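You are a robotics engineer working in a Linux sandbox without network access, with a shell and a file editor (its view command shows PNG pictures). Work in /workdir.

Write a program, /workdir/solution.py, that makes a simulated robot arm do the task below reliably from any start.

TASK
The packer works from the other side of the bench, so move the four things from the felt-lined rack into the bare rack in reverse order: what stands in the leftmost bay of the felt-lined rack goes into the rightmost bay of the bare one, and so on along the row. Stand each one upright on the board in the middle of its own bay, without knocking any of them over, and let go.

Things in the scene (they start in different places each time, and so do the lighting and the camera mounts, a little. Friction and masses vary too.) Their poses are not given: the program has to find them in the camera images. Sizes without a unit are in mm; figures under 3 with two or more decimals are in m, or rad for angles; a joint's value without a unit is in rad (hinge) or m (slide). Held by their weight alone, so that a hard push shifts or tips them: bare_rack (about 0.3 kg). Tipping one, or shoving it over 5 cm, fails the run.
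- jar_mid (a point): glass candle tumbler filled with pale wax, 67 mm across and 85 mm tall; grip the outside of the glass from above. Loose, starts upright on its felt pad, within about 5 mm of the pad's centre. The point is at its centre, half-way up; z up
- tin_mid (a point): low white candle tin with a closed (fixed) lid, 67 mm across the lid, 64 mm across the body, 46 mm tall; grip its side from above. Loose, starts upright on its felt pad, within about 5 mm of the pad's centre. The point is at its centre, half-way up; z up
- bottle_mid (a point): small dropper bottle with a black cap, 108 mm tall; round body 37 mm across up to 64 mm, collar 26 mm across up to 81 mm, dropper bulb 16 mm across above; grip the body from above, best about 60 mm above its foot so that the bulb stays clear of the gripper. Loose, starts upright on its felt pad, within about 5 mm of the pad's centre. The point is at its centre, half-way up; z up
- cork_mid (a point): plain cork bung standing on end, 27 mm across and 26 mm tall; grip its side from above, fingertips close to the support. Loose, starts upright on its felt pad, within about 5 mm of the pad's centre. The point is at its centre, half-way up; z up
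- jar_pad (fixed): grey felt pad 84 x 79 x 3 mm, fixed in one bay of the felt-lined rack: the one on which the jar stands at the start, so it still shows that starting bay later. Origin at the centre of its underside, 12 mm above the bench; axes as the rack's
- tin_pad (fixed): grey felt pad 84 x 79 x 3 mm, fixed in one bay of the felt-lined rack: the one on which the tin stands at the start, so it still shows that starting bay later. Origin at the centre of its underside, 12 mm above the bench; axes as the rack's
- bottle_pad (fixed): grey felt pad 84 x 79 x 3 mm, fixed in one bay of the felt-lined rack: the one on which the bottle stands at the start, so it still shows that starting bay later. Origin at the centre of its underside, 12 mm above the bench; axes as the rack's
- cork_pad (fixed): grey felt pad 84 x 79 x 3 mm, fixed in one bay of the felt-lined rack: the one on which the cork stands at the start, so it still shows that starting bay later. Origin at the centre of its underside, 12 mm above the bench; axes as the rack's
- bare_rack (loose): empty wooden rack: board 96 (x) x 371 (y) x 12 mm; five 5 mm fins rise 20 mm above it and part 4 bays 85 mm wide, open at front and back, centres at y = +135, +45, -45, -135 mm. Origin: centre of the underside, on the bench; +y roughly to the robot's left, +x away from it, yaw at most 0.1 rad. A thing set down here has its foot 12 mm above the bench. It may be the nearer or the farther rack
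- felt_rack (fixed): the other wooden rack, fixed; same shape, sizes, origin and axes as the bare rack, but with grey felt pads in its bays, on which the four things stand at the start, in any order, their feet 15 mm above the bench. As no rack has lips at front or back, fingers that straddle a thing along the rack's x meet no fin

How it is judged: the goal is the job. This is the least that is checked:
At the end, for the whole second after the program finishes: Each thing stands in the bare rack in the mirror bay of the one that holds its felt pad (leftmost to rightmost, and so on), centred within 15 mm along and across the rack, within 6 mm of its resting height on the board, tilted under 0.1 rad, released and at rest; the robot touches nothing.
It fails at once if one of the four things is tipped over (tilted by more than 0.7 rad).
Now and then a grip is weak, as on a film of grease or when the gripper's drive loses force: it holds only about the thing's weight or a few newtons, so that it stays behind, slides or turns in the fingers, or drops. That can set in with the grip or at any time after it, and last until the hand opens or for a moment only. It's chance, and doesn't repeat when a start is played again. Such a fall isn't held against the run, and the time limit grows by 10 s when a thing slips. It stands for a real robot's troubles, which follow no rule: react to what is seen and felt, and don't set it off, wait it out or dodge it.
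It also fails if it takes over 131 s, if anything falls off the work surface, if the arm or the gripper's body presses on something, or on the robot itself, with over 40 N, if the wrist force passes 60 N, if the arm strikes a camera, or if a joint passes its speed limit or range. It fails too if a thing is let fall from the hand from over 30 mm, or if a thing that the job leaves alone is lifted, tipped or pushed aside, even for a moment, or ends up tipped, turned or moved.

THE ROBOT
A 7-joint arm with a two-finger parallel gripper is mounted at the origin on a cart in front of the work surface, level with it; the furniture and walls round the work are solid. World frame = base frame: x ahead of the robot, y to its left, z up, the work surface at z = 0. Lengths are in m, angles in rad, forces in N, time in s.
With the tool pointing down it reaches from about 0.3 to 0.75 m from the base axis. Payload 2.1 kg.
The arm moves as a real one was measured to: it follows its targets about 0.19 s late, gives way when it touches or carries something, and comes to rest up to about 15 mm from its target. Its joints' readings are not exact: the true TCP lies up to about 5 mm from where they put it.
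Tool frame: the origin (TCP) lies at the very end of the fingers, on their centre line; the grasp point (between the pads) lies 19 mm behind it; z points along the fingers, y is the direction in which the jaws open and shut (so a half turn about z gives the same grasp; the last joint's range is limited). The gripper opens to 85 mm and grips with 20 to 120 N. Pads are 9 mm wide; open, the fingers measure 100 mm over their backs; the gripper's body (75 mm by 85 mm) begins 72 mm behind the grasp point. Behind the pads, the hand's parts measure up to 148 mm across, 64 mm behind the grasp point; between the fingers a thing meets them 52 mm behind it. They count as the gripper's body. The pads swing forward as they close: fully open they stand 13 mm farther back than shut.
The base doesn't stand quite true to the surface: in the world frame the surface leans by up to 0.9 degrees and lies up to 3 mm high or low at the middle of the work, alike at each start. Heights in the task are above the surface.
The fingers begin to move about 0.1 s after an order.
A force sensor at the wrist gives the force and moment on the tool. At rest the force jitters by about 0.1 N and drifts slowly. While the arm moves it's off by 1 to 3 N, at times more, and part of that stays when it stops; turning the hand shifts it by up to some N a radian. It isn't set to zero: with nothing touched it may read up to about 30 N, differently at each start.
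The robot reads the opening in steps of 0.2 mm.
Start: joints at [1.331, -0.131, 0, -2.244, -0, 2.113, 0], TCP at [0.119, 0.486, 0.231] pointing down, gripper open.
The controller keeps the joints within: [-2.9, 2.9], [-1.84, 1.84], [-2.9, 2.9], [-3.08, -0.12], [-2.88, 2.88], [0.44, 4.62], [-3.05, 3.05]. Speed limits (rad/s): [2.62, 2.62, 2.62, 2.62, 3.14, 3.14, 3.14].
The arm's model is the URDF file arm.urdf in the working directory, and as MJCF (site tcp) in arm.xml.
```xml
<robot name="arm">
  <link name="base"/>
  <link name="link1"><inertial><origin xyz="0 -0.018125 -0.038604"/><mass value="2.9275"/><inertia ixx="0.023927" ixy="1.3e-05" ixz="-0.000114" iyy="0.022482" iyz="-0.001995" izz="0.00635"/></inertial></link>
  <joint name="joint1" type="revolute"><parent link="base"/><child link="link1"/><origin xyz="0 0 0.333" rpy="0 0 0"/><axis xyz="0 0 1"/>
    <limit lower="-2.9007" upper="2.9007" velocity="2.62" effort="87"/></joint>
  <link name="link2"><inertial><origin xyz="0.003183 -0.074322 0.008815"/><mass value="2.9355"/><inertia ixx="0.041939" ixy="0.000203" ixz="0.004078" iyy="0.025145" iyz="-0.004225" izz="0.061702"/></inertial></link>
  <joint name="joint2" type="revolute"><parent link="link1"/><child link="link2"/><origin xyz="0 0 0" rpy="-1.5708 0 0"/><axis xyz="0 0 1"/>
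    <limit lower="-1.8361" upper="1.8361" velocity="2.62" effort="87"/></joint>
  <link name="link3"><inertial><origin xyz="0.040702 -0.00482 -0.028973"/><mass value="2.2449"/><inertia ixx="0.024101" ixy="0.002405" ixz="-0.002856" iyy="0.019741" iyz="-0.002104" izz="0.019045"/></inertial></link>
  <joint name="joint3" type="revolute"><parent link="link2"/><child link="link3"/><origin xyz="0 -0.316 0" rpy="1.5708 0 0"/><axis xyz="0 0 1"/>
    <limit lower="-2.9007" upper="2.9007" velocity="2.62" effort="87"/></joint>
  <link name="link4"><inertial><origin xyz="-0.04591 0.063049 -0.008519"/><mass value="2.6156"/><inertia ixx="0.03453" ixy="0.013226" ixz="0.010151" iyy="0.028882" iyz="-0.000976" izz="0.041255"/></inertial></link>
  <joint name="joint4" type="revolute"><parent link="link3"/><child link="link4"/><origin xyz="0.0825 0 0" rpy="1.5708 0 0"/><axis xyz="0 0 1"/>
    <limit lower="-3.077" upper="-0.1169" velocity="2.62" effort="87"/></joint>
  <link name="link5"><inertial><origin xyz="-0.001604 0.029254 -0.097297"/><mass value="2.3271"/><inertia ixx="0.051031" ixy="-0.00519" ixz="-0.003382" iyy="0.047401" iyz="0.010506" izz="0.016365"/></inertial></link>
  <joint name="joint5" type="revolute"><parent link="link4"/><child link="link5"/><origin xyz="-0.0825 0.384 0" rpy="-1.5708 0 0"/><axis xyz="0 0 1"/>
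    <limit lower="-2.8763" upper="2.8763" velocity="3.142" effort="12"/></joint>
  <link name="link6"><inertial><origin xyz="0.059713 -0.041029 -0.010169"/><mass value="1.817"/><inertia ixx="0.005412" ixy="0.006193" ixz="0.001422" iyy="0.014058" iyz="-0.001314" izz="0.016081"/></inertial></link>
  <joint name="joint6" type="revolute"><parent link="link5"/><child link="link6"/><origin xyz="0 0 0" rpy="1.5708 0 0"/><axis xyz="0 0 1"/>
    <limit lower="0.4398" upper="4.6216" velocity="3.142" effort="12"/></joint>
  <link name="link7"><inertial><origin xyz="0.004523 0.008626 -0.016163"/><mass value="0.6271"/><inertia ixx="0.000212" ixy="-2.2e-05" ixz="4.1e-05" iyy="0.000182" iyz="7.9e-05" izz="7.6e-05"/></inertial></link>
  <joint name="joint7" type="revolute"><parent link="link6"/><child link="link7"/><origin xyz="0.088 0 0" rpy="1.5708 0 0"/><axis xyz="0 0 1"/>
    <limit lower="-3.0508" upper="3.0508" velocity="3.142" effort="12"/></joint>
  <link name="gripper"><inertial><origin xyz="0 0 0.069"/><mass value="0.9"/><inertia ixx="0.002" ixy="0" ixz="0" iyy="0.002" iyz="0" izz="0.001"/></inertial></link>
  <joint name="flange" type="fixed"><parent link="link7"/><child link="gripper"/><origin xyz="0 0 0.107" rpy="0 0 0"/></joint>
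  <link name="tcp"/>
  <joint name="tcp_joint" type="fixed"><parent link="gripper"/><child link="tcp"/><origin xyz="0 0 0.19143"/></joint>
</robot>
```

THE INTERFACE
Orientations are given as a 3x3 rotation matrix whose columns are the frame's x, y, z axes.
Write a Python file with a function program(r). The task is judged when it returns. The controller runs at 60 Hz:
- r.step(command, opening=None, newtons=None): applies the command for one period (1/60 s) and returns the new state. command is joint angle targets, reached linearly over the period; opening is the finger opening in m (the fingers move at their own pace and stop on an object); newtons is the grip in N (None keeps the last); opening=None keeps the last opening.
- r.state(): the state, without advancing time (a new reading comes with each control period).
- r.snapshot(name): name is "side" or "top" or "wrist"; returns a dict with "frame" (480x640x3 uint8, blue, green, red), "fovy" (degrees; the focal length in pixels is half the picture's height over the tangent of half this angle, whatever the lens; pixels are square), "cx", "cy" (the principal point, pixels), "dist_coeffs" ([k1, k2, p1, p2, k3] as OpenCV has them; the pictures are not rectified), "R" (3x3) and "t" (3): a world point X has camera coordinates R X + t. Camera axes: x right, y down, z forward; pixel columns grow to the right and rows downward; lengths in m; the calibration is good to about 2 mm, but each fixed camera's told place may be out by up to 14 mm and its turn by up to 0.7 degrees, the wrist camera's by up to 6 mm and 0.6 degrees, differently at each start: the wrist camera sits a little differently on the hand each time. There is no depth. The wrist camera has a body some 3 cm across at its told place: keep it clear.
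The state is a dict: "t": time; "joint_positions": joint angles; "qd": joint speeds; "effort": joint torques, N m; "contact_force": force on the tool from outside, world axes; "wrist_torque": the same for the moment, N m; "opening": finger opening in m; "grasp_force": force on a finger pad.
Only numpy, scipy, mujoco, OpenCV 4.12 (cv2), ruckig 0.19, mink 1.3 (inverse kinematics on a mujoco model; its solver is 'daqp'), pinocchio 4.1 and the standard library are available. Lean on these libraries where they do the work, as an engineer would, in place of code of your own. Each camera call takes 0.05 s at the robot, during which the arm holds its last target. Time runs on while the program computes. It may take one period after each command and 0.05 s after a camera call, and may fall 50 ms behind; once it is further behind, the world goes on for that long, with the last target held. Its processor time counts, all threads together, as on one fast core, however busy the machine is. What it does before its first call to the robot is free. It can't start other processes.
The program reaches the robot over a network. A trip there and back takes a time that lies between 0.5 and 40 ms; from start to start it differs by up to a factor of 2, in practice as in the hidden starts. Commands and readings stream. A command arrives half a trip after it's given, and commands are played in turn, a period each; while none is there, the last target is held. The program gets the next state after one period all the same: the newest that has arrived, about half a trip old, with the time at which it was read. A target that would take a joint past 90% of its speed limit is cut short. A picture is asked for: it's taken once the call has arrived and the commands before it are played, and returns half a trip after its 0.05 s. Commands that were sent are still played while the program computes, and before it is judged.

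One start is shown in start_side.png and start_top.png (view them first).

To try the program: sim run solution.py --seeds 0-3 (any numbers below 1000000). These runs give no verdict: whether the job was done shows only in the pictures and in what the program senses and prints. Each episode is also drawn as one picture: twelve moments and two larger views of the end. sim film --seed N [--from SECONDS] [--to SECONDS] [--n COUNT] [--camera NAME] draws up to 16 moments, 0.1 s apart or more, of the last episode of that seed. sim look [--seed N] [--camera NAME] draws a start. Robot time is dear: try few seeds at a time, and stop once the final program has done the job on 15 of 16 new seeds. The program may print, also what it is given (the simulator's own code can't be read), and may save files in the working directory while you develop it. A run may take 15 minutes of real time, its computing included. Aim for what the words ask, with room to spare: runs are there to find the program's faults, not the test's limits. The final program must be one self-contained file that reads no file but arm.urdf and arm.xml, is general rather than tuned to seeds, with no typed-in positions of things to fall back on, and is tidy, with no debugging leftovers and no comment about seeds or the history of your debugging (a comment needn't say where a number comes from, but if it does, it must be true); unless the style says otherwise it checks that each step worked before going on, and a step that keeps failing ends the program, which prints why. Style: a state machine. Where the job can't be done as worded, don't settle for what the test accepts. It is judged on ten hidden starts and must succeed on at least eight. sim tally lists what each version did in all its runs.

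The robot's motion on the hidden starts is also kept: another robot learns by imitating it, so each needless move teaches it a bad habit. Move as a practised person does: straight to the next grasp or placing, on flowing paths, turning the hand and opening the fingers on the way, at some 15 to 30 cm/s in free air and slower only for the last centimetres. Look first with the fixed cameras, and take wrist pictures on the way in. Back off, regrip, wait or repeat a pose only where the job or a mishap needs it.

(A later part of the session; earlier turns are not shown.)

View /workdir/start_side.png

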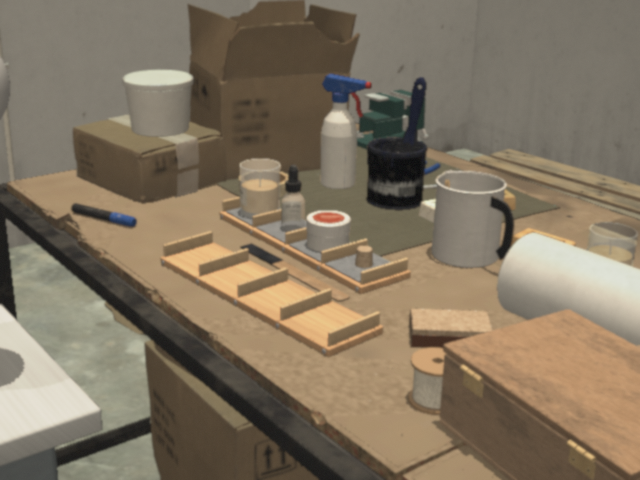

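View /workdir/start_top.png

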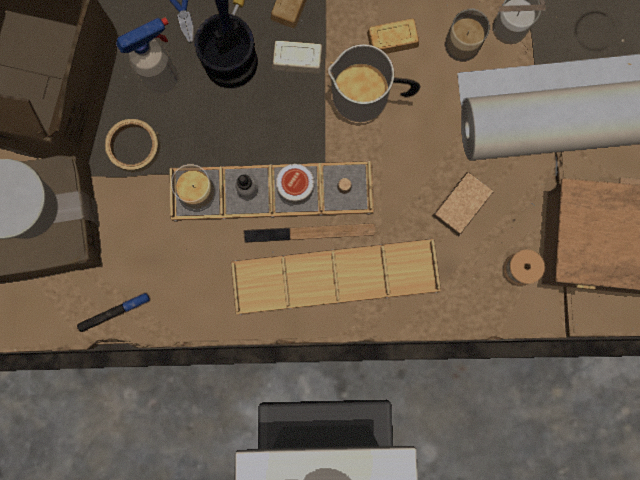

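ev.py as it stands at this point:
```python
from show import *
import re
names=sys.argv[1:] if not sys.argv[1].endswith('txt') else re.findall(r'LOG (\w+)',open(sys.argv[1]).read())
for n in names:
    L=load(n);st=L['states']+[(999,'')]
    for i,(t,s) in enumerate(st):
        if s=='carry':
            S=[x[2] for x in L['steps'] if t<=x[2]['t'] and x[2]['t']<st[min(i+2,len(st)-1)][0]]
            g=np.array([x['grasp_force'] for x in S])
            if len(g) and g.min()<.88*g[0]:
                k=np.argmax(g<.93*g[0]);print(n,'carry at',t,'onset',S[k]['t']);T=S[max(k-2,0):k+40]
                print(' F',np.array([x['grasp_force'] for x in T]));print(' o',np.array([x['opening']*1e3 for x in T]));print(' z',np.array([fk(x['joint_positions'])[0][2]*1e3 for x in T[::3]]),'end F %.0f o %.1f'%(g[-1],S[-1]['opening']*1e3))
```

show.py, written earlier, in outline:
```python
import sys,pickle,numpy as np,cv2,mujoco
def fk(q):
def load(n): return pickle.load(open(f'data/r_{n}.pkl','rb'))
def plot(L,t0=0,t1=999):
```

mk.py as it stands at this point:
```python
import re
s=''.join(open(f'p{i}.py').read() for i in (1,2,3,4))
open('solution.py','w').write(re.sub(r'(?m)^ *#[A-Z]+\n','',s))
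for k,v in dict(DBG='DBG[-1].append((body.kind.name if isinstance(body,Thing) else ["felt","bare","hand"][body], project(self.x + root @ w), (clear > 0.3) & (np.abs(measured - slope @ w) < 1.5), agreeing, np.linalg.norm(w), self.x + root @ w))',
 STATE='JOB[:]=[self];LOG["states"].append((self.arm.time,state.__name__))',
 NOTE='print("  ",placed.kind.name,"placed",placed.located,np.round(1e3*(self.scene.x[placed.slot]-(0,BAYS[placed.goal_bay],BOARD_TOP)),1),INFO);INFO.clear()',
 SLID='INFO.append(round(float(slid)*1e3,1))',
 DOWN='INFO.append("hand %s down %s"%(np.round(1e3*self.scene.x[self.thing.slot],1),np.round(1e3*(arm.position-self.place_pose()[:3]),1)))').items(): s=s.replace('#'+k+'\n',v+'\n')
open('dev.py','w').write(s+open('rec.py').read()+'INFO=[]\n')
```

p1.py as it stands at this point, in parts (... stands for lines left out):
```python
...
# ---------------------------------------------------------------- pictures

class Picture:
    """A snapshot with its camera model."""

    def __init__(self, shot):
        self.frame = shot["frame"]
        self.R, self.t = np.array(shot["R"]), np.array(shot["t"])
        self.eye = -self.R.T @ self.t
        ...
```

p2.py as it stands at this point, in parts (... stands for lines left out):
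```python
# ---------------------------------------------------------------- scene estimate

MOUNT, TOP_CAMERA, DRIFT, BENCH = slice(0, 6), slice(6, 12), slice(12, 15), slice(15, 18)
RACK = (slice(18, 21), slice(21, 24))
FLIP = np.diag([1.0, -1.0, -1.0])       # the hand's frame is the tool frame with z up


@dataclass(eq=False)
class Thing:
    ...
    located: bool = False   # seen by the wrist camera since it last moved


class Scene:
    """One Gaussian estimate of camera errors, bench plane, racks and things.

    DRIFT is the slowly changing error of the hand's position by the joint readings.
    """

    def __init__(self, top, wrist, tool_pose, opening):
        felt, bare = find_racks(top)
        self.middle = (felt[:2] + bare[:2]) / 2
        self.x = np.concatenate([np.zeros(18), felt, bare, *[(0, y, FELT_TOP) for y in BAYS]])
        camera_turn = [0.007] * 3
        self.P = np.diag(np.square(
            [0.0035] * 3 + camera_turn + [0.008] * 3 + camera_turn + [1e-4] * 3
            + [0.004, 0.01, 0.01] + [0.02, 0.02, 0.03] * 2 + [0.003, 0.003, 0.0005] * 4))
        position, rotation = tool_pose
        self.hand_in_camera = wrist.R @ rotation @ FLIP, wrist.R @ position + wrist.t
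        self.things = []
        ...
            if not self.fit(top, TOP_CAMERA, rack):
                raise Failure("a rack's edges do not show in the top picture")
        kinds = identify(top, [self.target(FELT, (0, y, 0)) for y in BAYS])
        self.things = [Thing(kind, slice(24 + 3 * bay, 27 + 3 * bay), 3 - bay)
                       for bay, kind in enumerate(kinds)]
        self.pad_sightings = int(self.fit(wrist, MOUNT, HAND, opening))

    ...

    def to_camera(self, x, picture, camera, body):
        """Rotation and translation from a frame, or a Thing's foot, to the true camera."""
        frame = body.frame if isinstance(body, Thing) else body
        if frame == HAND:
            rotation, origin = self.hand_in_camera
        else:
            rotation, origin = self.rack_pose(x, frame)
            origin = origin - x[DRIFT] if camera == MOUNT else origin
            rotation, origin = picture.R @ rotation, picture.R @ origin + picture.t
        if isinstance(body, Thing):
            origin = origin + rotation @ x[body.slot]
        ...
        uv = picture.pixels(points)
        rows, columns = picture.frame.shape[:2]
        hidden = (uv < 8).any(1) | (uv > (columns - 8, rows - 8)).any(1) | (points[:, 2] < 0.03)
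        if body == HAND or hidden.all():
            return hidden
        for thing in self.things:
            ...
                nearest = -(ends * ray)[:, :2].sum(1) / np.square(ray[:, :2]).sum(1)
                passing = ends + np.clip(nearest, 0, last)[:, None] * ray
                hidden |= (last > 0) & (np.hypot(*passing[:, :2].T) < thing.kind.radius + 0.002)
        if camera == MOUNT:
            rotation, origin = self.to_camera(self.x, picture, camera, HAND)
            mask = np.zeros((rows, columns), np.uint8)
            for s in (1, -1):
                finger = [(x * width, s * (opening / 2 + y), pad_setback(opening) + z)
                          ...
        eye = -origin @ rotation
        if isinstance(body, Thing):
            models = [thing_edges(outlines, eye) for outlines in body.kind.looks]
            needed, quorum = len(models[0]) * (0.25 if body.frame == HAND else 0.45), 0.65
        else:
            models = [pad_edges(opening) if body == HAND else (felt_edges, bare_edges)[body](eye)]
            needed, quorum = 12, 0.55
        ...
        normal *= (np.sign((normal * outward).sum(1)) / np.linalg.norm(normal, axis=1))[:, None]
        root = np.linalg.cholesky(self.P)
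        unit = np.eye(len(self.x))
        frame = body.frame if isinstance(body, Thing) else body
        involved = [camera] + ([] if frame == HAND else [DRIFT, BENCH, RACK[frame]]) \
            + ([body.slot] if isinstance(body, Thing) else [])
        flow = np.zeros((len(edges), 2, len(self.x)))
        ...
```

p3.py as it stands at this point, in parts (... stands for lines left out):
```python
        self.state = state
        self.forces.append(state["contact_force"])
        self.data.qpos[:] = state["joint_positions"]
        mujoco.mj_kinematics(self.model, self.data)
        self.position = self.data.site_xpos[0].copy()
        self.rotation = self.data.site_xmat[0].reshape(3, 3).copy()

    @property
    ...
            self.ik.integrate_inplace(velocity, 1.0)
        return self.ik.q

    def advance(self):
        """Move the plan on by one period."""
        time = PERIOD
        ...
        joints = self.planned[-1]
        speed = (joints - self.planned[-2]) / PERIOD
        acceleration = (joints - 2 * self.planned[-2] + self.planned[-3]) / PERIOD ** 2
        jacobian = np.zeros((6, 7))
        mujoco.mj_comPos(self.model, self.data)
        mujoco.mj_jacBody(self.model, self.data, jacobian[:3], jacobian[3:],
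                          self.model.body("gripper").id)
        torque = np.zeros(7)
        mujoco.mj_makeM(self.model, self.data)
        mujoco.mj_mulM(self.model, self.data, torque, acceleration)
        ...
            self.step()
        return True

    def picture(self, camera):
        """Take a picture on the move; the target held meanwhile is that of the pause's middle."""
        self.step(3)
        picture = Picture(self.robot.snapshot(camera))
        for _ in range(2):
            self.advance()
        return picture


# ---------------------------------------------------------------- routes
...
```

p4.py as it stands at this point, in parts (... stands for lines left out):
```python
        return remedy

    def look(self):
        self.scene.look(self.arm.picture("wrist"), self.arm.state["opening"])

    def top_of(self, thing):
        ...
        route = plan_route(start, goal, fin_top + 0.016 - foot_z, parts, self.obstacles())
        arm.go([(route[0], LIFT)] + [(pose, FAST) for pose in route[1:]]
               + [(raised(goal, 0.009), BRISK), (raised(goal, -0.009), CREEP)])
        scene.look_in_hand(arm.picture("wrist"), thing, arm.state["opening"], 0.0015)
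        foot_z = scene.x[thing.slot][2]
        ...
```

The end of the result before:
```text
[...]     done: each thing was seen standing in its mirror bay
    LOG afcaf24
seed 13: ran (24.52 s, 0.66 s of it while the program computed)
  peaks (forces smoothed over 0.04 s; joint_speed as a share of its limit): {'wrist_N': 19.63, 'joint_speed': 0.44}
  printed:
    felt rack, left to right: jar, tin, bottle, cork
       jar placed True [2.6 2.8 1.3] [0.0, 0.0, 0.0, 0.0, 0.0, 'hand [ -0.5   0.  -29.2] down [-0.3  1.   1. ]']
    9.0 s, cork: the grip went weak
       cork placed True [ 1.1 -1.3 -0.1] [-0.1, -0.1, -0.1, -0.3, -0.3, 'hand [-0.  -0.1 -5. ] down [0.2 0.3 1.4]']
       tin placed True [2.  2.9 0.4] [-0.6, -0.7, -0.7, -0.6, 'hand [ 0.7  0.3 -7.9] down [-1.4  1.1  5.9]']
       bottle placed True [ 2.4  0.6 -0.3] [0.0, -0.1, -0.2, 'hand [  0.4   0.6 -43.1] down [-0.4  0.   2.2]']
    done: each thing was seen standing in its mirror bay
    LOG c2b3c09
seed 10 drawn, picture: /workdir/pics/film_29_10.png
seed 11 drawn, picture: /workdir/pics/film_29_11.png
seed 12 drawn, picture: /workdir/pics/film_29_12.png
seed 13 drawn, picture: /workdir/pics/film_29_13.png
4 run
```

```bash
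cd /workdir; python show.py c5392cd 3.5 23; cp w.png w0.png; python show.py c2b3c09 >/dev/null; python ev.py o2.txt
```

View /workdir/w0.png

View /workdir/plot.png

```text
4.4 tin 1.00/3.8 [ 1.5 -0.  -0.   1.7 -6.3  2.8]
4.8 tin 1.00/0.0 [ 1.5 -0.  -0.   1.7 -6.3  2.8]
5.2 tin 1.00/0.1 [ 1.5 -0.  -0.   1.7 -6.3  2.8]
5.6 tin 1.00/0.0 [ 1.5 -0.  -0.   1.7 -6.3  2.8]
5.9 tin 1.00/0.0 [ 1.5 -0.  -0.   1.7 -6.3  2.8]
6.3 tin 1.00/0.0 [ 1.5 -0.  -0.   1.7 -6.3  2.8]
6.7 tin 1.00/0.0 [ 1.5 -0.  -0.   1.7 -6.3  2.8]
6.8 tin 1.00/0.0 bare 0.65/2.4 [ 1.9 -0.1  0.1  0.5 -6.2  7.4]
8.2 bare 1.00/2.2 tin 1.00/1.1 [ 1.2 -1.1  0.3  0.4 -4.6  5.9]
9.1 felt 0.55/1.6 cork 1.00/2.0 [ 1.2 -2.2  0.5  0.2 -6.6  5.4]
9.3 felt 0.81/2.9 cork 0.14/1.1 cork 0.00/0.0 cork 0.14/0.8 [ 2.7 -1.   0.1  0.4 -2.6  5.2]
10.1 cork 1.00/1.7 [ 2.6 -0.9 -0.1  0.4 -3.7  5.6]
10.5 cork 1.00/0.4 [ 2.6 -0.9 -0.1  0.4 -3.7  5.6]
10.9 cork 0.73/0.1 [ 2.6 -0.9 -0.1  0.4 -3.7  5.6]
11.2 cork 0.13/1.7 cork 0.67/0.2 [ 2.6 -0.9 -0.1  0.4 -3.7  5.6]
11.3 cork 0.13/2.1 cork 1.00/0.1 bare 0.87/1.6 [ 2.8 -0.7 -1.4  0.6 -9.7  8.7]
12.8 bare 0.88/2.2 cork 0.03/1.7 cork 1.00/1.2 [ 1.4 -0.9 -0.8  0.5 -7.5  7.9]
13.9 felt 0.55/1.0 bare 0.67/3.8 bottle 0.16/3.2 jar 0.50/1.8 cork 0.00/0.0 cork 0.58/2.1 cork 0.17/0.4 [ 0.8 -1.8 -0.9  0.7 -7.2  7.8]
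14.1 felt 0.95/3.5 bare 1.00/1.3 bottle 0.17/1.1 jar 0.93/1.4 cork 0.00/0.0 cork 0.72/2.3 [ 2.9 -1.1 -0.6  0.7 -5.5  7.3]
15.1 bottle 1.00/2.8 [ 2.9 -1.  -0.6  0.7 -5.5  7.2]
15.5  
15.8  
16.2  
16.6  
16.8 bare 1.00/0.9 [ 2.6 -1.  -0.   0.6 -5.   8.1]
18.3 bare 1.00/1.8 tin 1.00/2.5 bottle 0.78/1.1 [ 1.9  1.   0.2  0.6 -5.7  8.5]
19.1 felt 0.49/2.3 cork 0.00/0.0 cork 0.50/1.7 cork 0.11/1.9 [ 2.2 -0.1 -0.5  0.6 -6.   8.9]
19.3 felt 1.00/2.3 jar 0.89/1.1 cork 0.00/0.0 cork 0.64/1.1 cork 0.31/0.8 [ 3.2 -0.8 -0.5  0.6 -5.4  9. ]
20.2  
20.6  
21.0  
21.4 bare 0.54/1.2 bottle 0.76/3.6 [ 3.7  0.9 -1.3  0.6 -6.8  8.8]
c3d1961 carry at 14.4833 onset 14.65
 F [40.1 40.1 35.7 13.3 13.  12.9 12.9 12.5 11.1 10.6 10.2 35.9 41.1 40.5 40.4 40.4 40.4]
 o [33.4 33.4 33.7 34.9 35.1 35.1 35.1 35.1 35.3 35.3 35.3 33.4 33.  33.  33.  33.  33. ]
 z [60.8 60.8 60.9 61.4 62.2 62.5] end F 40 o 33.0
c2b3c09 carry at 8.85 onset 9.0
 F [28.9 28.8 25.8 10.2 12.4 10.3  8.7  9.2  8.8  8.1  7.6  7.3  7.   6.9  6.9  6.9  7. ]
 o [22.1 22.1 22.3 23.2 23.2 23.5 23.7 23.7 23.7 23.7 23.7 23.7 23.7 23.7 23.7 23.7 23.7]
 z [23.3 23.4 23.6 24.3 25.1 25.3] end F 7 o 23.7
c2b3c09 carry at 15.0667 onset 16.725
 F [55.9 55.9 46.8 20.4 18.3 12.4 11.5 10.6]
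 o [64.5 64.5 64.9 65.7 65.7 66.1 66.1 66.1]
 z [32.8 28.6 25.8] end F 11 o 66.1
```

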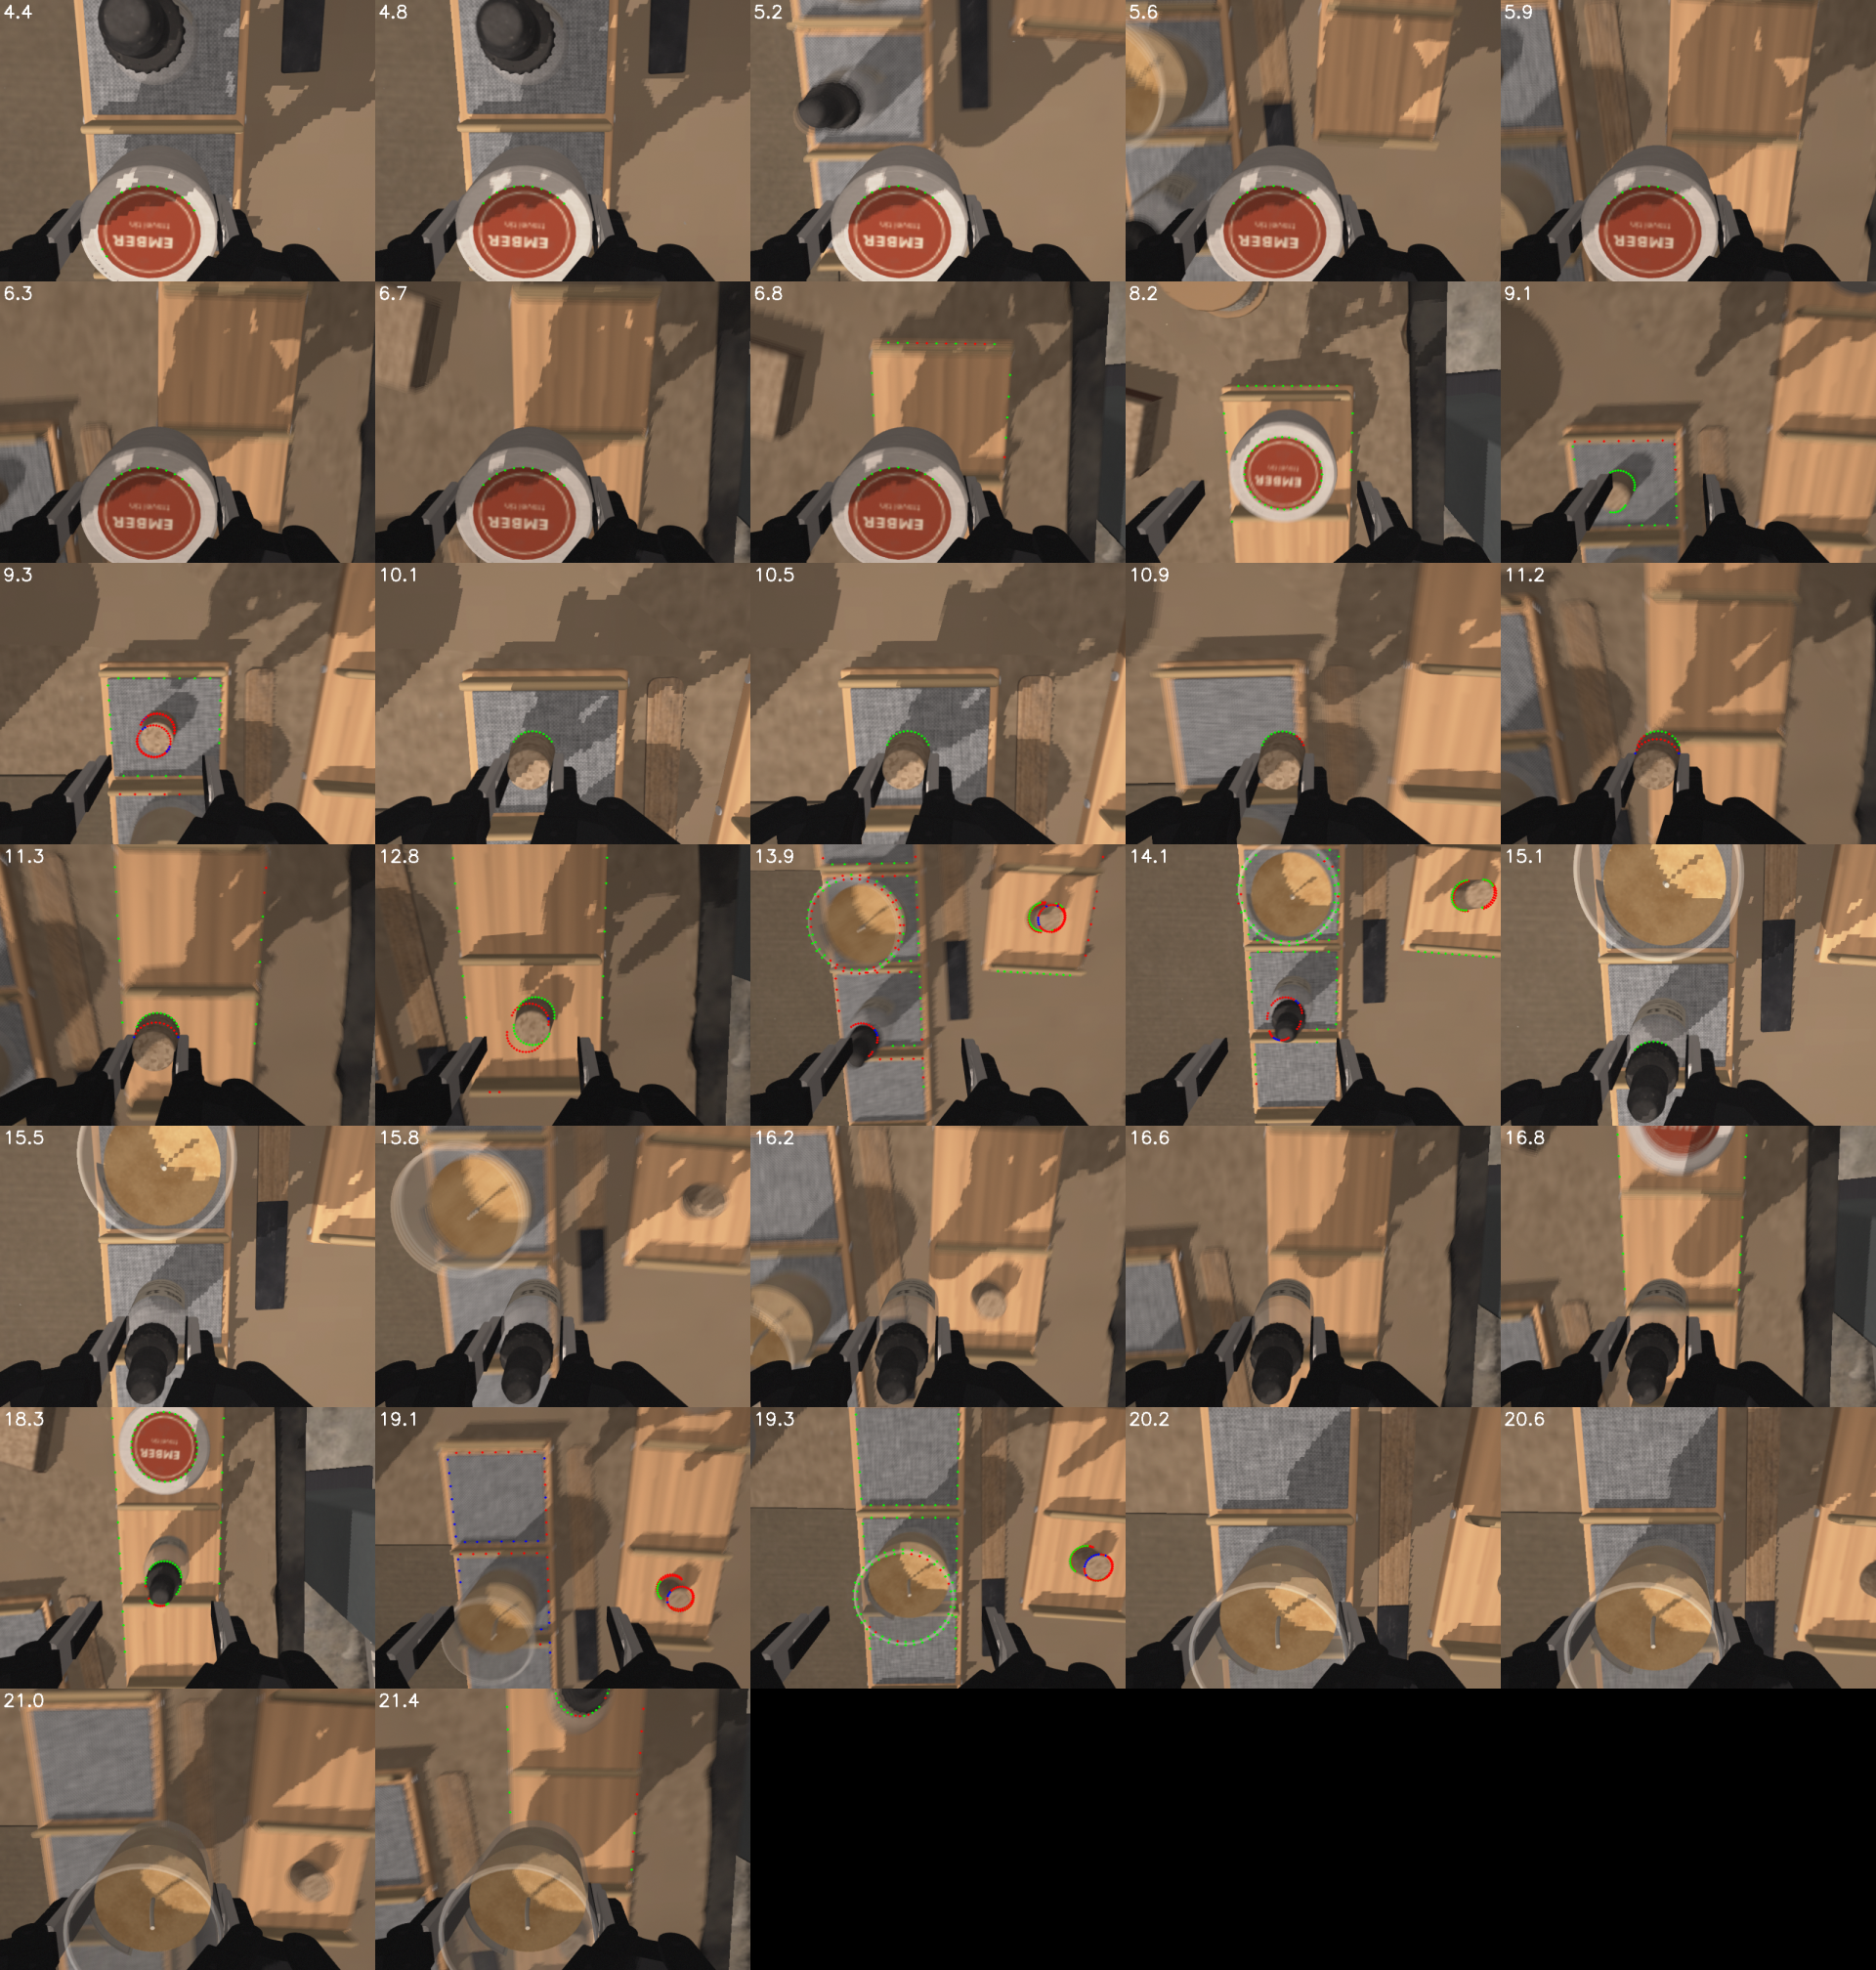

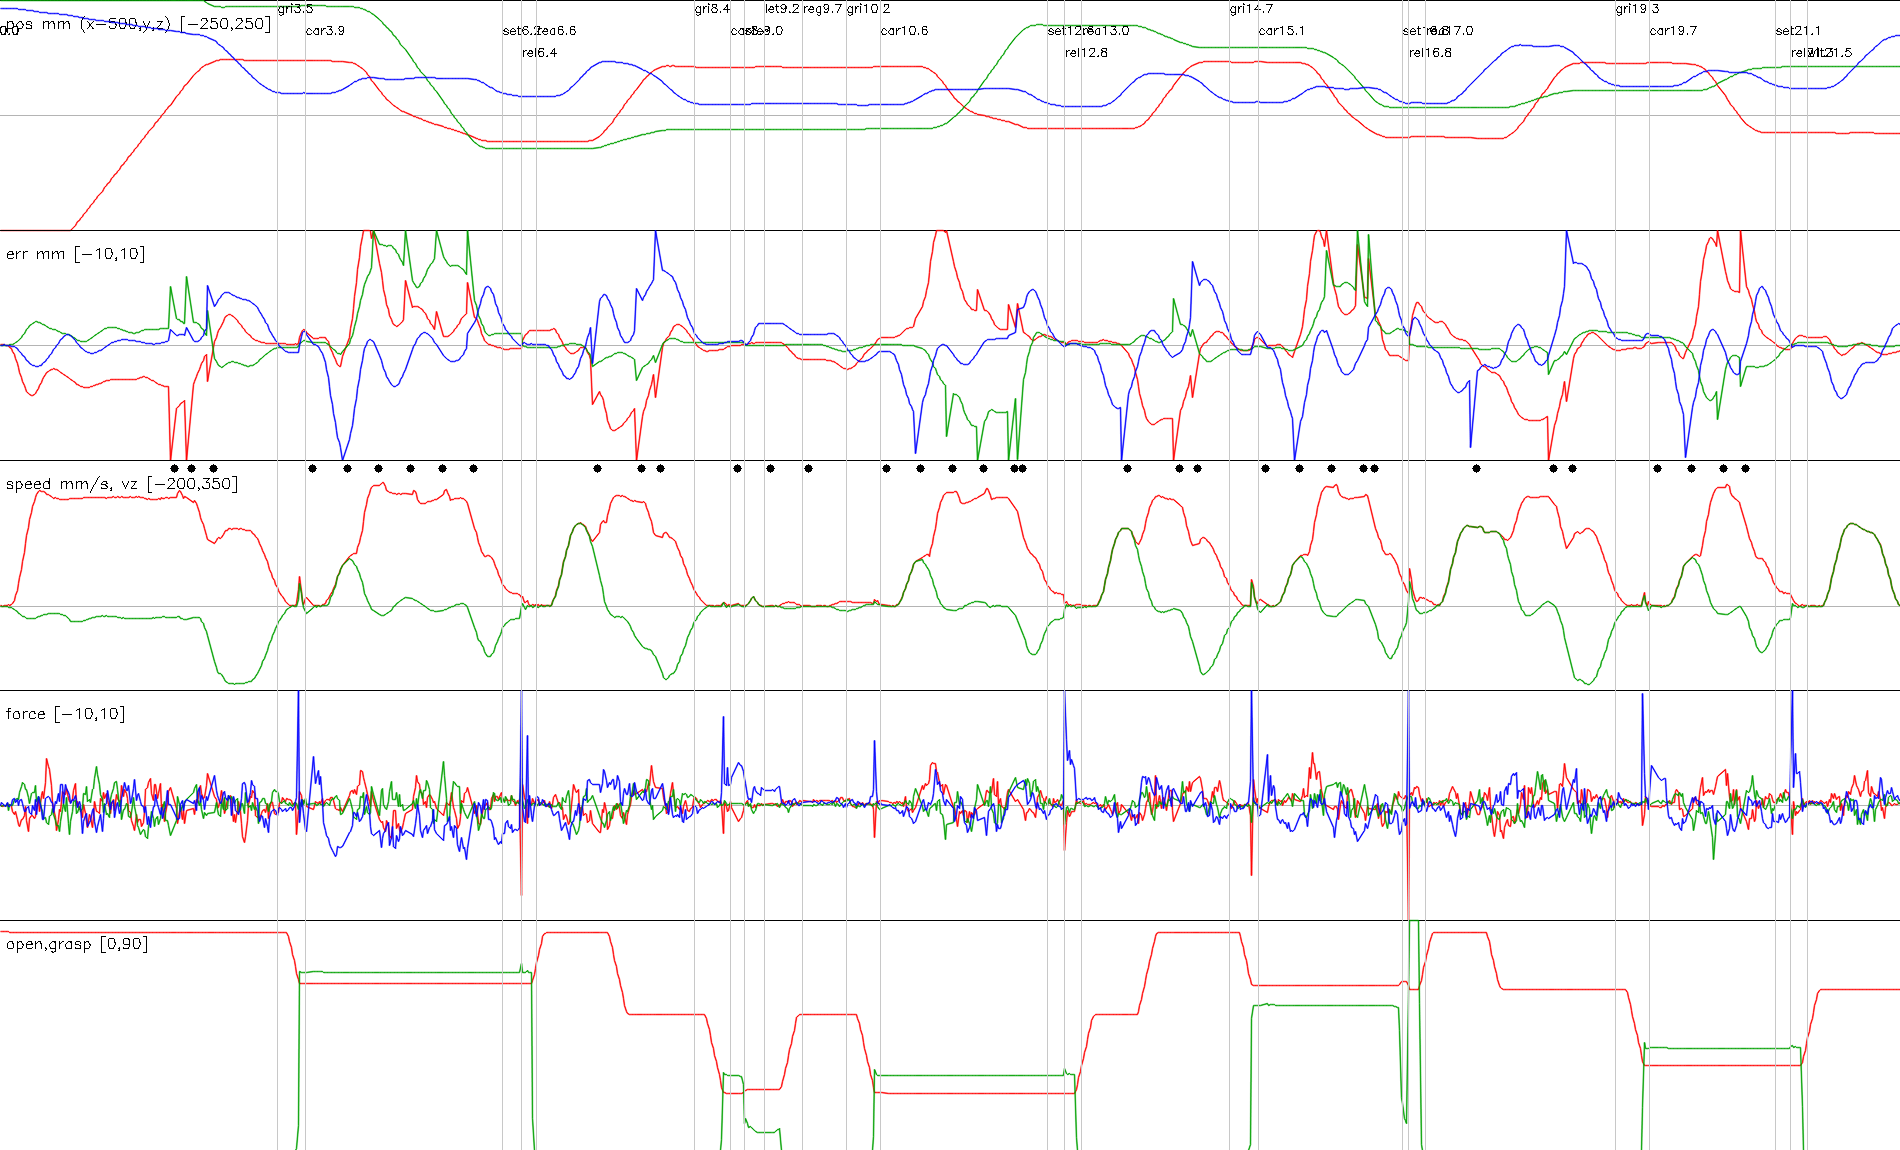

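```bash
cd /workdir; python - <<'E'
s=open('p1.py').read()
s=s.replace('''    """A snapshot with its camera model."""

    def __init__(self, shot):
''','''    """A snapshot with its camera model and the velocity at which the camera was moving."""

    def __init__(self, shot, velocity=(0.0, 0.0, 0.0)):
        self.velocity = np.array(velocity)
''')
open('p1.py','w').write(s)
s=open('p2.py').read()
s=s.replace('''RACK = (slice(18, 21), slice(21, 24))
''','''RACK = (slice(18, 21), slice(21, 24))
FEET = [slice(24 + 3 * bay, 27 + 3 * bay) for bay in range(4)]
LAG = slice(36, 37)
''').replace("slice(24 + 3 * bay, 27 + 3 * bay), 3 - bay)\n                       for bay","FEET[bay], 3 - bay) for bay")
s=s.replace('''joint readings.
''','''joint readings.
    LAG is the time by which a wrist picture, blurred by motion, trails its told pose.
''')
s=s.replace("felt, bare, *[(0, y, FELT_TOP) for y in BAYS]])","felt, bare,\n                                 *[(0, y, FELT_TOP) for y in BAYS], [0.005]])").replace("[0.003, 0.003, 0.0005] * 4))","[0.003, 0.003, 0.0005] * 4\n            + [0.006]))")
s=s.replace("            origin = origin - x[DRIFT] if camera == MOUNT else origin\n","            if camera == MOUNT:\n                origin = origin - x[DRIFT] + x[LAG] * picture.velocity\n")
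s=s.replace("[DRIFT, BENCH, RACK[frame]]","[DRIFT, LAG, BENCH, RACK[frame]]")
s=s.replace('''            needed, quorum = len(models[0]) * (0.25 if body.frame == HAND else 0.45), 0.65
''','''            if body.frame == HAND:      # only the side towards the camera shows
                models = [edges[edges["out"][:, 0] < -0.45] for edges in models]
            needed, quorum = 0.45 * len(models[0]), 0.65
''')
s=s.replace("        if body == HAND or hidden.all():","        if frame_of(body) == HAND or hidden.all():")
s=s.replace("        frame = body.frame if isinstance(body, Thing) else body\n","        frame = frame_of(body)\n")
s=s.replace("class Scene:",'''def frame_of(body):
    return body.frame if isinstance(body, Thing) else body


class Scene:''')
open('p2.py','w').write(s)
s=open('p3.py').read()
s=s.replace('''        picture = Picture(self.robot.snapshot(camera))
''','''        shot = self.robot.snapshot("wrist")
        speeds = (self.state["qd"] + self.robot.state()["qd"]) / 2
''').replace("        return picture\n","        return Picture(shot, self.jacobian()[:3] @ speeds)\n").replace("def picture(self, camera):","def picture(self):").replace("Take a picture on the move; the target held meanwhile is that of the pause's middle.","A wrist picture on the move; the target held meanwhile is that of the pause's middle.")
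s=s.replace('''        jacobian = np.zeros((6, 7))
        mujoco.mj_comPos(self.model, self.data)
        mujoco.mj_jacBody(self.model, self.data, jacobian[:3], jacobian[3:],
                          self.model.body("gripper").id)
''','''        jacobian = self.jacobian()
''').replace('''    def advance(self):''','''    def jacobian(self):
        """Of the flange."""
        jacobian = np.zeros((6, 7))
        mujoco.mj_jacBody(self.model, self.data, jacobian[:3], jacobian[3:],
                          self.model.body("gripper").id)
        return jacobian

    def advance(self):''').replace("        mujoco.mj_kinematics(self.model, self.data)\n","        mujoco.mj_kinematics(self.model, self.data)\n        mujoco.mj_comPos(self.model, self.data)\n")
open('p3.py','w').write(s)
s=open('p4.py').read().replace('picture("wrist")','picture()');open('p4.py','w').write(s)
E
cat > rp.py <<'E'
import dev,re,sys
from dev import *
from show import load,fk,m,d
np.set_printoptions(precision=1,suppress=True,linewidth=220)
def vel(s):
    fk(s['joint_positions']);mujoco.mj_comPos(m,d);j=np.zeros((3,7));mujoco.mj_jacSite(m,d,j,None,0);return j@s['qd']
def replay(n,verbose=False):
    L=load(n);T=np.array([s[2]['t'] for s in L['steps']])
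    def pic(k):
        _,t,p,_=L['pics'][k];p=dict(p);p['frame']=cv2.imdecode(p['frame'],1);i=np.searchsorted(T,t-.01)
        return Picture(p,(vel(L['steps'][i-1][2])+vel(L['steps'][min(i,len(T)-1)][2]))/2 if k>1 else (0,0,0)),L['steps'][i-1][2]
    dev.DBG.append([]);S=Scene(pic(0)[0],pic(1)[0],fk(L['steps'][0][2]['joint_positions']),.08546)
    ev=sorted([(t,0,s) for t,s in L['states']]+[(p[1],1,k) for k,p in enumerate(L['pics']) if k>1]);q=[S.things[i] for i in ORDER];res=[];ws=[];fails=[];hand=[]
    for t,k,s in ev:
        st=L['steps'][max(np.searchsorted(T,t+.001)-1,0)][2];p,R=fk(st['joint_positions'])
        if not q and k==0: continue
        if k==0 and s=='carry' and q[0].frame!=HAND:
            x,y,z=FLIP@R.T@(S.foot(q[0])-p);S.move(q[0],HAND,(x,0,z),[.001]*3);first=True;x0=np.array([x,0,z])
        if k==0 and s=='let_go': S.stand(q[0],p+R@FLIP@S.x[q[0].slot],.003)
        if k==0 and s=='release':
            f=p+R@FLIP@S.x[q[0].slot];res.append((S.in_rack(BARE,f)[2]-.012)*1e3);S.stand(q.pop(0),f,.003)
        if k==1:
            P,st=pic(s);dev.DBG.append([])
            if q and q[0].frame==HAND:
                ok=S.look_in_hand(P,q[0],st['opening'],.0015 if first else .008)
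                if first: hand.append(q[0].kind.name[0]+str((S.x[q[0].slot]-x0)*1e3));z0=S.x[q[0].slot][2]
                elif not ok or abs(z0-S.x[q[0].slot][2])>.0015: fails.append('H-%s%.0f'%(q[0].kind.name,(z0-S.x[q[0].slot][2])*1e3))
                first=False
                if np.linalg.norm(p[:2]-S.target(BARE,(0,BAYS[q[0].goal_bay],0))[:2])<.042: S.look(P,st['opening'])
            else: S.look(P,st['opening'])
            D=dev.DBG[-1];best={}
            for b,uv,ok,a,w,x in D: best[b]=max(best.get(b,(0,0)),(a,w))
            ws+=[w for a,w in best.values() if a>.6];fails+=['%s@%.1f:%.2f'%(b,t,a) for b,(a,w) in best.items() if a<.66]
            if verbose: print('%.1f'%t,P.velocity*1e3,{b:'%.2f/%.1f'%v for b,v in best.items()},S.x[12:18]*1e3,S.x[36:]*1e3)
    print(n,'lag',S.x[36:]*1e3,'bench',S.x[BENCH]*1e3,'w rms %.2f'%np.sqrt(np.mean(np.square(ws))),'touch',np.array(res),*hand,fails)
if __name__=='__main__':
    for a in sys.argv[1:]:
        if a.endswith('txt'):
            for n in re.findall(r'LOG (\w+)',open(a).read()): replay(n)
        else: replay(a,True)
E
python mk.py; export OPENBLAS_NUM_THREADS=1; python rp.py o1.txt o2.txt c5392cd
```

```text
bf546bb lag [0.9] bench [ 0.2 21.6  8.8] w rms 1.25 touch [ 1.4 -8.1  2.5  1.4] t[ 1.3 -0.1  1.2] b[0. 0. 0.] j[ 0.3 -0.   0.6] c[ 0.5 -0.2  0.4] ['bottle@11.8:0.23', 'bare@11.8:0.65', 'bottle@14.0:0.19']
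9d3849d lag [3.7] bench [-0.3 18.4  5.9] w rms 1.31 touch [ 1.9  0.4 -0.2  2.2] c[ 1.7 -0.2  1.4] j[ 0.4 -0.   0.4] t[1.  1.3 0.8] b[0.9 0.1 0.8] ['bare@11.0:0.58', 'bare@12.4:0.56', 'bottle@17.8:0.32', 'tin@20.0:0.64', 'bare@21.9:0.50']
9319008 lag [-0.4] bench [ 0.2 16.   7.2] w rms 1.16 touch [ 3.2 -0.1  2.2  1.4] j[ 1.1 -0.1 -0.1] b[ 1.1 -0.1  0.7] c[0.9 0.  0.6] t[0.9 0.1 1.2] ['bare@6.8:0.38', 'bare@8.1:0.45', 'bare@13.6:0.43']
9507c22 lag [0.3] bench [-1.6 25.2  3.4] w rms 1.47 touch [3.8 3.5 2.7 3.5] j[0.4 0.5 0.9] b[0.5 0.1 0.4] t[0.7 0.1 1.2] c[ 0.7 -0.2  0.5] ['jar@3.1:0.65', 'bare@3.4:0.62']
ea3ffa1 lag [-0.7] bench [-0.1 24.2  4.4] w rms 1.37 touch [0.2 2.  2.7 1.8] b[0.8 0.2 0.7] j[ 0.9 -0.1  1.3] c[ 0.9 -0.   0.4] t[1.2 0.3 0.5] []
7b3ae4 lag [-0.1] bench [ 1.4 24.2  5.6] w rms 1.32 touch [3.5 4.2 1.4 2.2] c[ 1.2 -0.2  1. ] t[1.3 0.9 1.3] j[0.6 0.3 1. ] b[0.9 0.4 0.7] ['bare@6.0:0.45', 'bare@7.2:0.33', 'bare@7.9:0.32']
bf8f7f lag [-0.3] bench [-0.3 20.1  7.8] w rms 1.13 touch [1.5 2.1 1.6 1.7] t[ 1.2 -0.1  1.6] b[0.5 0.4 0.4] c[ 0.4 -0.2  0.4] j[ 0.2 -0.1  1. ] ['bare@19.7:0.62']
2ecd529 lag [2.7] bench [-1.  17.1  8.2] w rms 1.37 touch [ 0.5 -0.2  2.8  1.3] c[ 1.5 -0.2  1.1] b[0.4 0.  0.5] j[0.1 0.2 1.1] t[0.7 0.2 0.7] ['bare@6.7:0.45', 'bare@8.0:0.28', 'cork@9.1:0.44', 'cork@17.6:0.50', 'tin@18.3:0.58', 'jar@20.4:0.63']
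c3d1961 lag [0.1] bench [-0.5 23.4  6.7] w rms 1.16 touch [3.5 4.1 3.  3. ] t[ 1.1 -0.1  1.4] j[ 0.1 -0.   0.9] b[1.  0.2 0.8] b[-0.3  0.4 -0.3] c[ 0.8 -0.2  0.6] ['bare@2.8:0.29', 'bare@3.0:0.00']
c5392cd lag [13.6] bench [ 0.5  1.9 12.4] w rms 1.47 touch [ 0.5 -0.2 -0.2  0.1] t[ 2.7 -0.2  2.4] c[ 0.3 -0.3  0.4] b[0.7 0.2 0.4] j[ 0.3 -0.1  0.7] ['tin@3.0:0.56', 'tin@3.2:0.61', 'bottle@3.2:0.50', 'felt@9.1:0.57', 'bare@11.3:0.27', 'felt@13.9:0.46', 'jar@13.9:0.49', 'cork@13.9:0.42', 'bottle@14.1:0.53', 'felt@19.1:0.55', 'cork@19.1:0.44', 'bare@21.4:0.15']
afcaf24 lag [2.] bench [ 2.7 27.5  8.8] w rms 1.20 touch [5.2 5.  3.8 1.2] j[ 0.3 -0.   1.4] c[ 0.4 -0.3  0.5] t[0.7 0.2 1.1] b[0.4 0.4 0.2] ['H-cork-2', 'H-cork-2', 'H-tin-2', 'H-tin-2', 'bare@20.4:0.56', 'bare@22.3:0.56']
c2b3c09 lag [0.7] bench [ 0.9 22.4  7.2] w rms 0.98 touch [2.7 1.5 5.7 0.8] j[ 1.4 -0.1  1.1] c[ 0.8 -0.1  0.6] c[ 0.1 -0.1  0.2] t[0.9 0.2 0.9] b[0.8 0.5 0.3] ['H-cork-0', 'cork@11.5:0.38', 'H-cork-0', 'cork@11.8:0.46', 'bare@13.5:0.57', 'bare@20.8:0.60']
2.7 [ 226.  -130.6  -27. ] {'hand': '0.95/0.5', 'felt': '0.84/2.6', 'tin': '0.78/0.8'} [-0.1  0.  -0.   1.2 -2.4  2.2] [7.1]
3.0 [ 309.6 -131.1  -27.2] {'hand': '0.95/0.3', 'felt': '0.69/0.9', 'tin': '0.56/0.6', 'bottle': '0.69/0.6'} [ 0.1  0.2  0.1  0.7 -5.8  2.7] [5.6]
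3.2 [ 123.2  -60.2 -130.7] {'felt': '0.82/1.4', 'tin': '0.61/0.8', 'bottle': '0.50/2.2'} [ 0.8  0.4  0.   1.7 -6.6  2.8] [10.5]
4.4 [-2.3 -1.3 -9.4] {'tin': '1.00/3.2'} [ 0.8  0.5  0.   1.6 -6.7  2.8] [10.5]
4.8 [ -9.6  -5.9 112. ] {'tin': '1.00/0.1'} [ 0.8  0.5  0.   1.6 -6.7  2.8] [10.5]
5.2 [-178.4 -201.1   53.5] {'tin': '1.00/0.2'} [ 0.8  0.5  0.   1.6 -6.7  2.9] [10.5]
5.6 [ -86.4 -232.8  -36.2] {'tin': '1.00/0.1'} [ 0.8  0.5  0.   1.6 -6.7  2.9] [10.5]
5.9 [ -41.9 -256.5  -20.8] {'tin': '1.00/0.0'} [ 0.8  0.5  0.   1.6 -6.7  2.9] [10.5]
6.3 [ -48.4 -264.6    0.9] {'tin': '1.00/0.1'} [ 0.8  0.5  0.   1.6 -6.7  2.9] [10.5]
6.7 [ -97.  -243.3   -0.8] {'tin': '1.00/0.1'} [ 0.8  0.5  0.   1.6 -6.7  2.9] [10.5]
6.8 [-105.9 -198.4  -23. ] {'tin': '1.00/0.1', 'bare': '0.70/1.8'} [ 0.9  0.9  0.1  0.6 -5.   6.6] [12.6]
8.2 [ 45.9  43.3 150. ] {'bare': '0.95/1.9', 'tin': '1.00/1.6'} [ 1.3  0.1  0.8  0.1 -3.6  7.5] [13.3]
9.1 [181.7 179.5  -8.3] {'felt': '0.57/1.4', 'cork': '1.00/2.0'} [ 1.2 -0.2  1.3 -0.1 -6.   6.9] [13.6]
9.3 [  50.3   22.1 -156.3] {'felt': '0.70/2.1', 'cork': '0.89/3.4'} [ 1.6  1.   0.2 -0.   1.   6.6] [14.5]
10.1 [-0.4  1.  -0. ] {'cork': '1.00/0.5'} [ 1.6  1.   0.2 -0.   1.   6.6] [14.4]
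10.5 [-17.1  -1.  107.4] {'cork': '1.00/0.2'} [ 1.6  1.   0.2 -0.   1.   6.6] [14.4]
10.9 [-264.7   62.    -9.6] {'cork': '0.77/0.1'} [ 1.6  1.   0.2 -0.   1.   6.6] [14.4]
11.2 [-163.   201.5    5.1] {'cork': '0.69/0.2'} [ 1.6  1.   0.2 -0.   1.   6.6] [14.4]
11.3 [-119.2  168.7  -31.4] {'cork': '1.00/0.1', 'bare': '0.27/1.2'} [ 1.6  1.   0.2 -0.   1.   6.6] [14.4]
12.8 [ -5.6   0.2 191.1] {'bare': '1.00/3.6', 'cork': '1.00/1.9'} [ 0.3 -2.1  0.3  0.   1.3  8.1] [15.1]
13.9 [226.8 113.3   3.9] {'felt': '0.46/2.1', 'bare': '0.89/2.0', 'bottle': '0.81/1.5', 'jar': '0.49/1.7', 'cork': '0.42/0.9'} [ 0.7 -1.9 -0.3  0.2  0.1 10.7] [14.]
14.1 [  61.6   34.2 -133.5] {'felt': '0.87/2.6', 'bare': '1.00/1.8', 'bottle': '0.53/2.5', 'jar': '0.88/1.3', 'cork': '0.75/0.7'} [ 1.  -0.1 -0.8  0.3  3.4 10.5] [14.6]
15.1 [-0.5  0.6  0.2] {'bottle': '1.00/0.7'} [ 1.  -0.1 -0.8  0.3  3.5 10.5] [14.6]
15.5 [-11.8  -3.1 107.1] {'bottle': '1.00/0.2'} [ 1.  -0.1 -0.8  0.3  3.5 10.5] [14.6]
15.8 [-222.6 -190.8  -21.3] {'bottle': '1.00/0.2'} [ 1.  -0.1 -0.8  0.3  3.5 10.5] [14.6]
16.2 [-108.2 -236.8   12.9] {'bottle': '1.00/0.2'} [ 1.  -0.1 -0.8  0.3  3.5 10.5] [14.6]
16.6 [-106.4 -248.5   -5.4] {'bottle': '1.00/0.1'} [ 1.  -0.1 -0.8  0.3  3.5 10.5] [14.6]
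16.8 [ -94.1 -184.6  -28.8] {'bottle': '1.00/0.1', 'bare': '1.00/1.4'} [ 0.3  0.  -0.8  0.4  3.2 10.6] [14.5]
18.3 [ 71.5  81.8 108.4] {'bare': '1.00/1.3', 'tin': '1.00/3.1', 'bottle': '0.78/1.0'} [ 1.4  2.3  0.   0.4  2.4 11.3] [13.9]
19.1 [176.4 186.2  -0.9] {'felt': '0.55/1.0', 'cork': '0.44/1.0'} [ 1.5  1.7  0.4  0.4  1.1 11.5] [14.1]
19.3 [  52.5   54.3 -128.2] {'felt': '0.90/1.1', 'jar': '0.85/3.1', 'cork': '0.69/1.0'} [ 1.3  0.9 -1.1  0.6  1.3 13. ] [13.8]
20.2 [ -8.5   0.3 -11.9] {'jar': '0.96/0.5'} [ 1.3  0.9 -1.1  0.5  1.3 13. ] [13.8]
20.6 [-14.1 -12.1 104. ] {'jar': '0.96/0.1'} [ 1.3  0.9 -1.1  0.5  1.2 13. ] [13.8]
21.0 [-254.4 -135.5   -7.5] {'jar': '0.96/0.0'} [ 1.3  0.9 -1.1  0.5  1.2 13. ] [13.8]
21.4 [-179.9  -96.2  -18.8] {'jar': '0.92/0.0', 'bare': '0.15/0.7'} [ 1.3  0.9 -1.1  0.5  1.2 13. ] [13.8]
23.4 [-3.5 -0.7 -1.8] {'felt': '1.00/2.2', 'bare': '0.81/1.0', 'bottle': '1.00/1.9', 'jar': '0.93/0.4', 'cork': '0.94/0.6'} [ 0.6  2.  -1.5  0.5  1.9 12.4] [13.6]
c5392cd lag [13.6] bench [ 0.5  1.9 12.4] w rms 1.47 touch [ 0.5 -0.2 -0.2  0.1] t[ 2.7 -0.2  2.4] c[ 0.3 -0.3  0.4] b[0.7 0.2 0.4] j[ 0.3 -0.1  0.7] ['tin@3.0:0.56', 'tin@3.2:0.61', 'bottle@3.2:0.50', 'felt@9.1:0.57', 'bare@11.3:0.27', 'felt@13.9:0.46', 'jar@13.9:0.49', 'cork@13.9:0.42', 'bottle@14.1:0.53', 'felt@19.1:0.55', 'cork@19.1:0.44', 'bare@21.4:0.15']
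```

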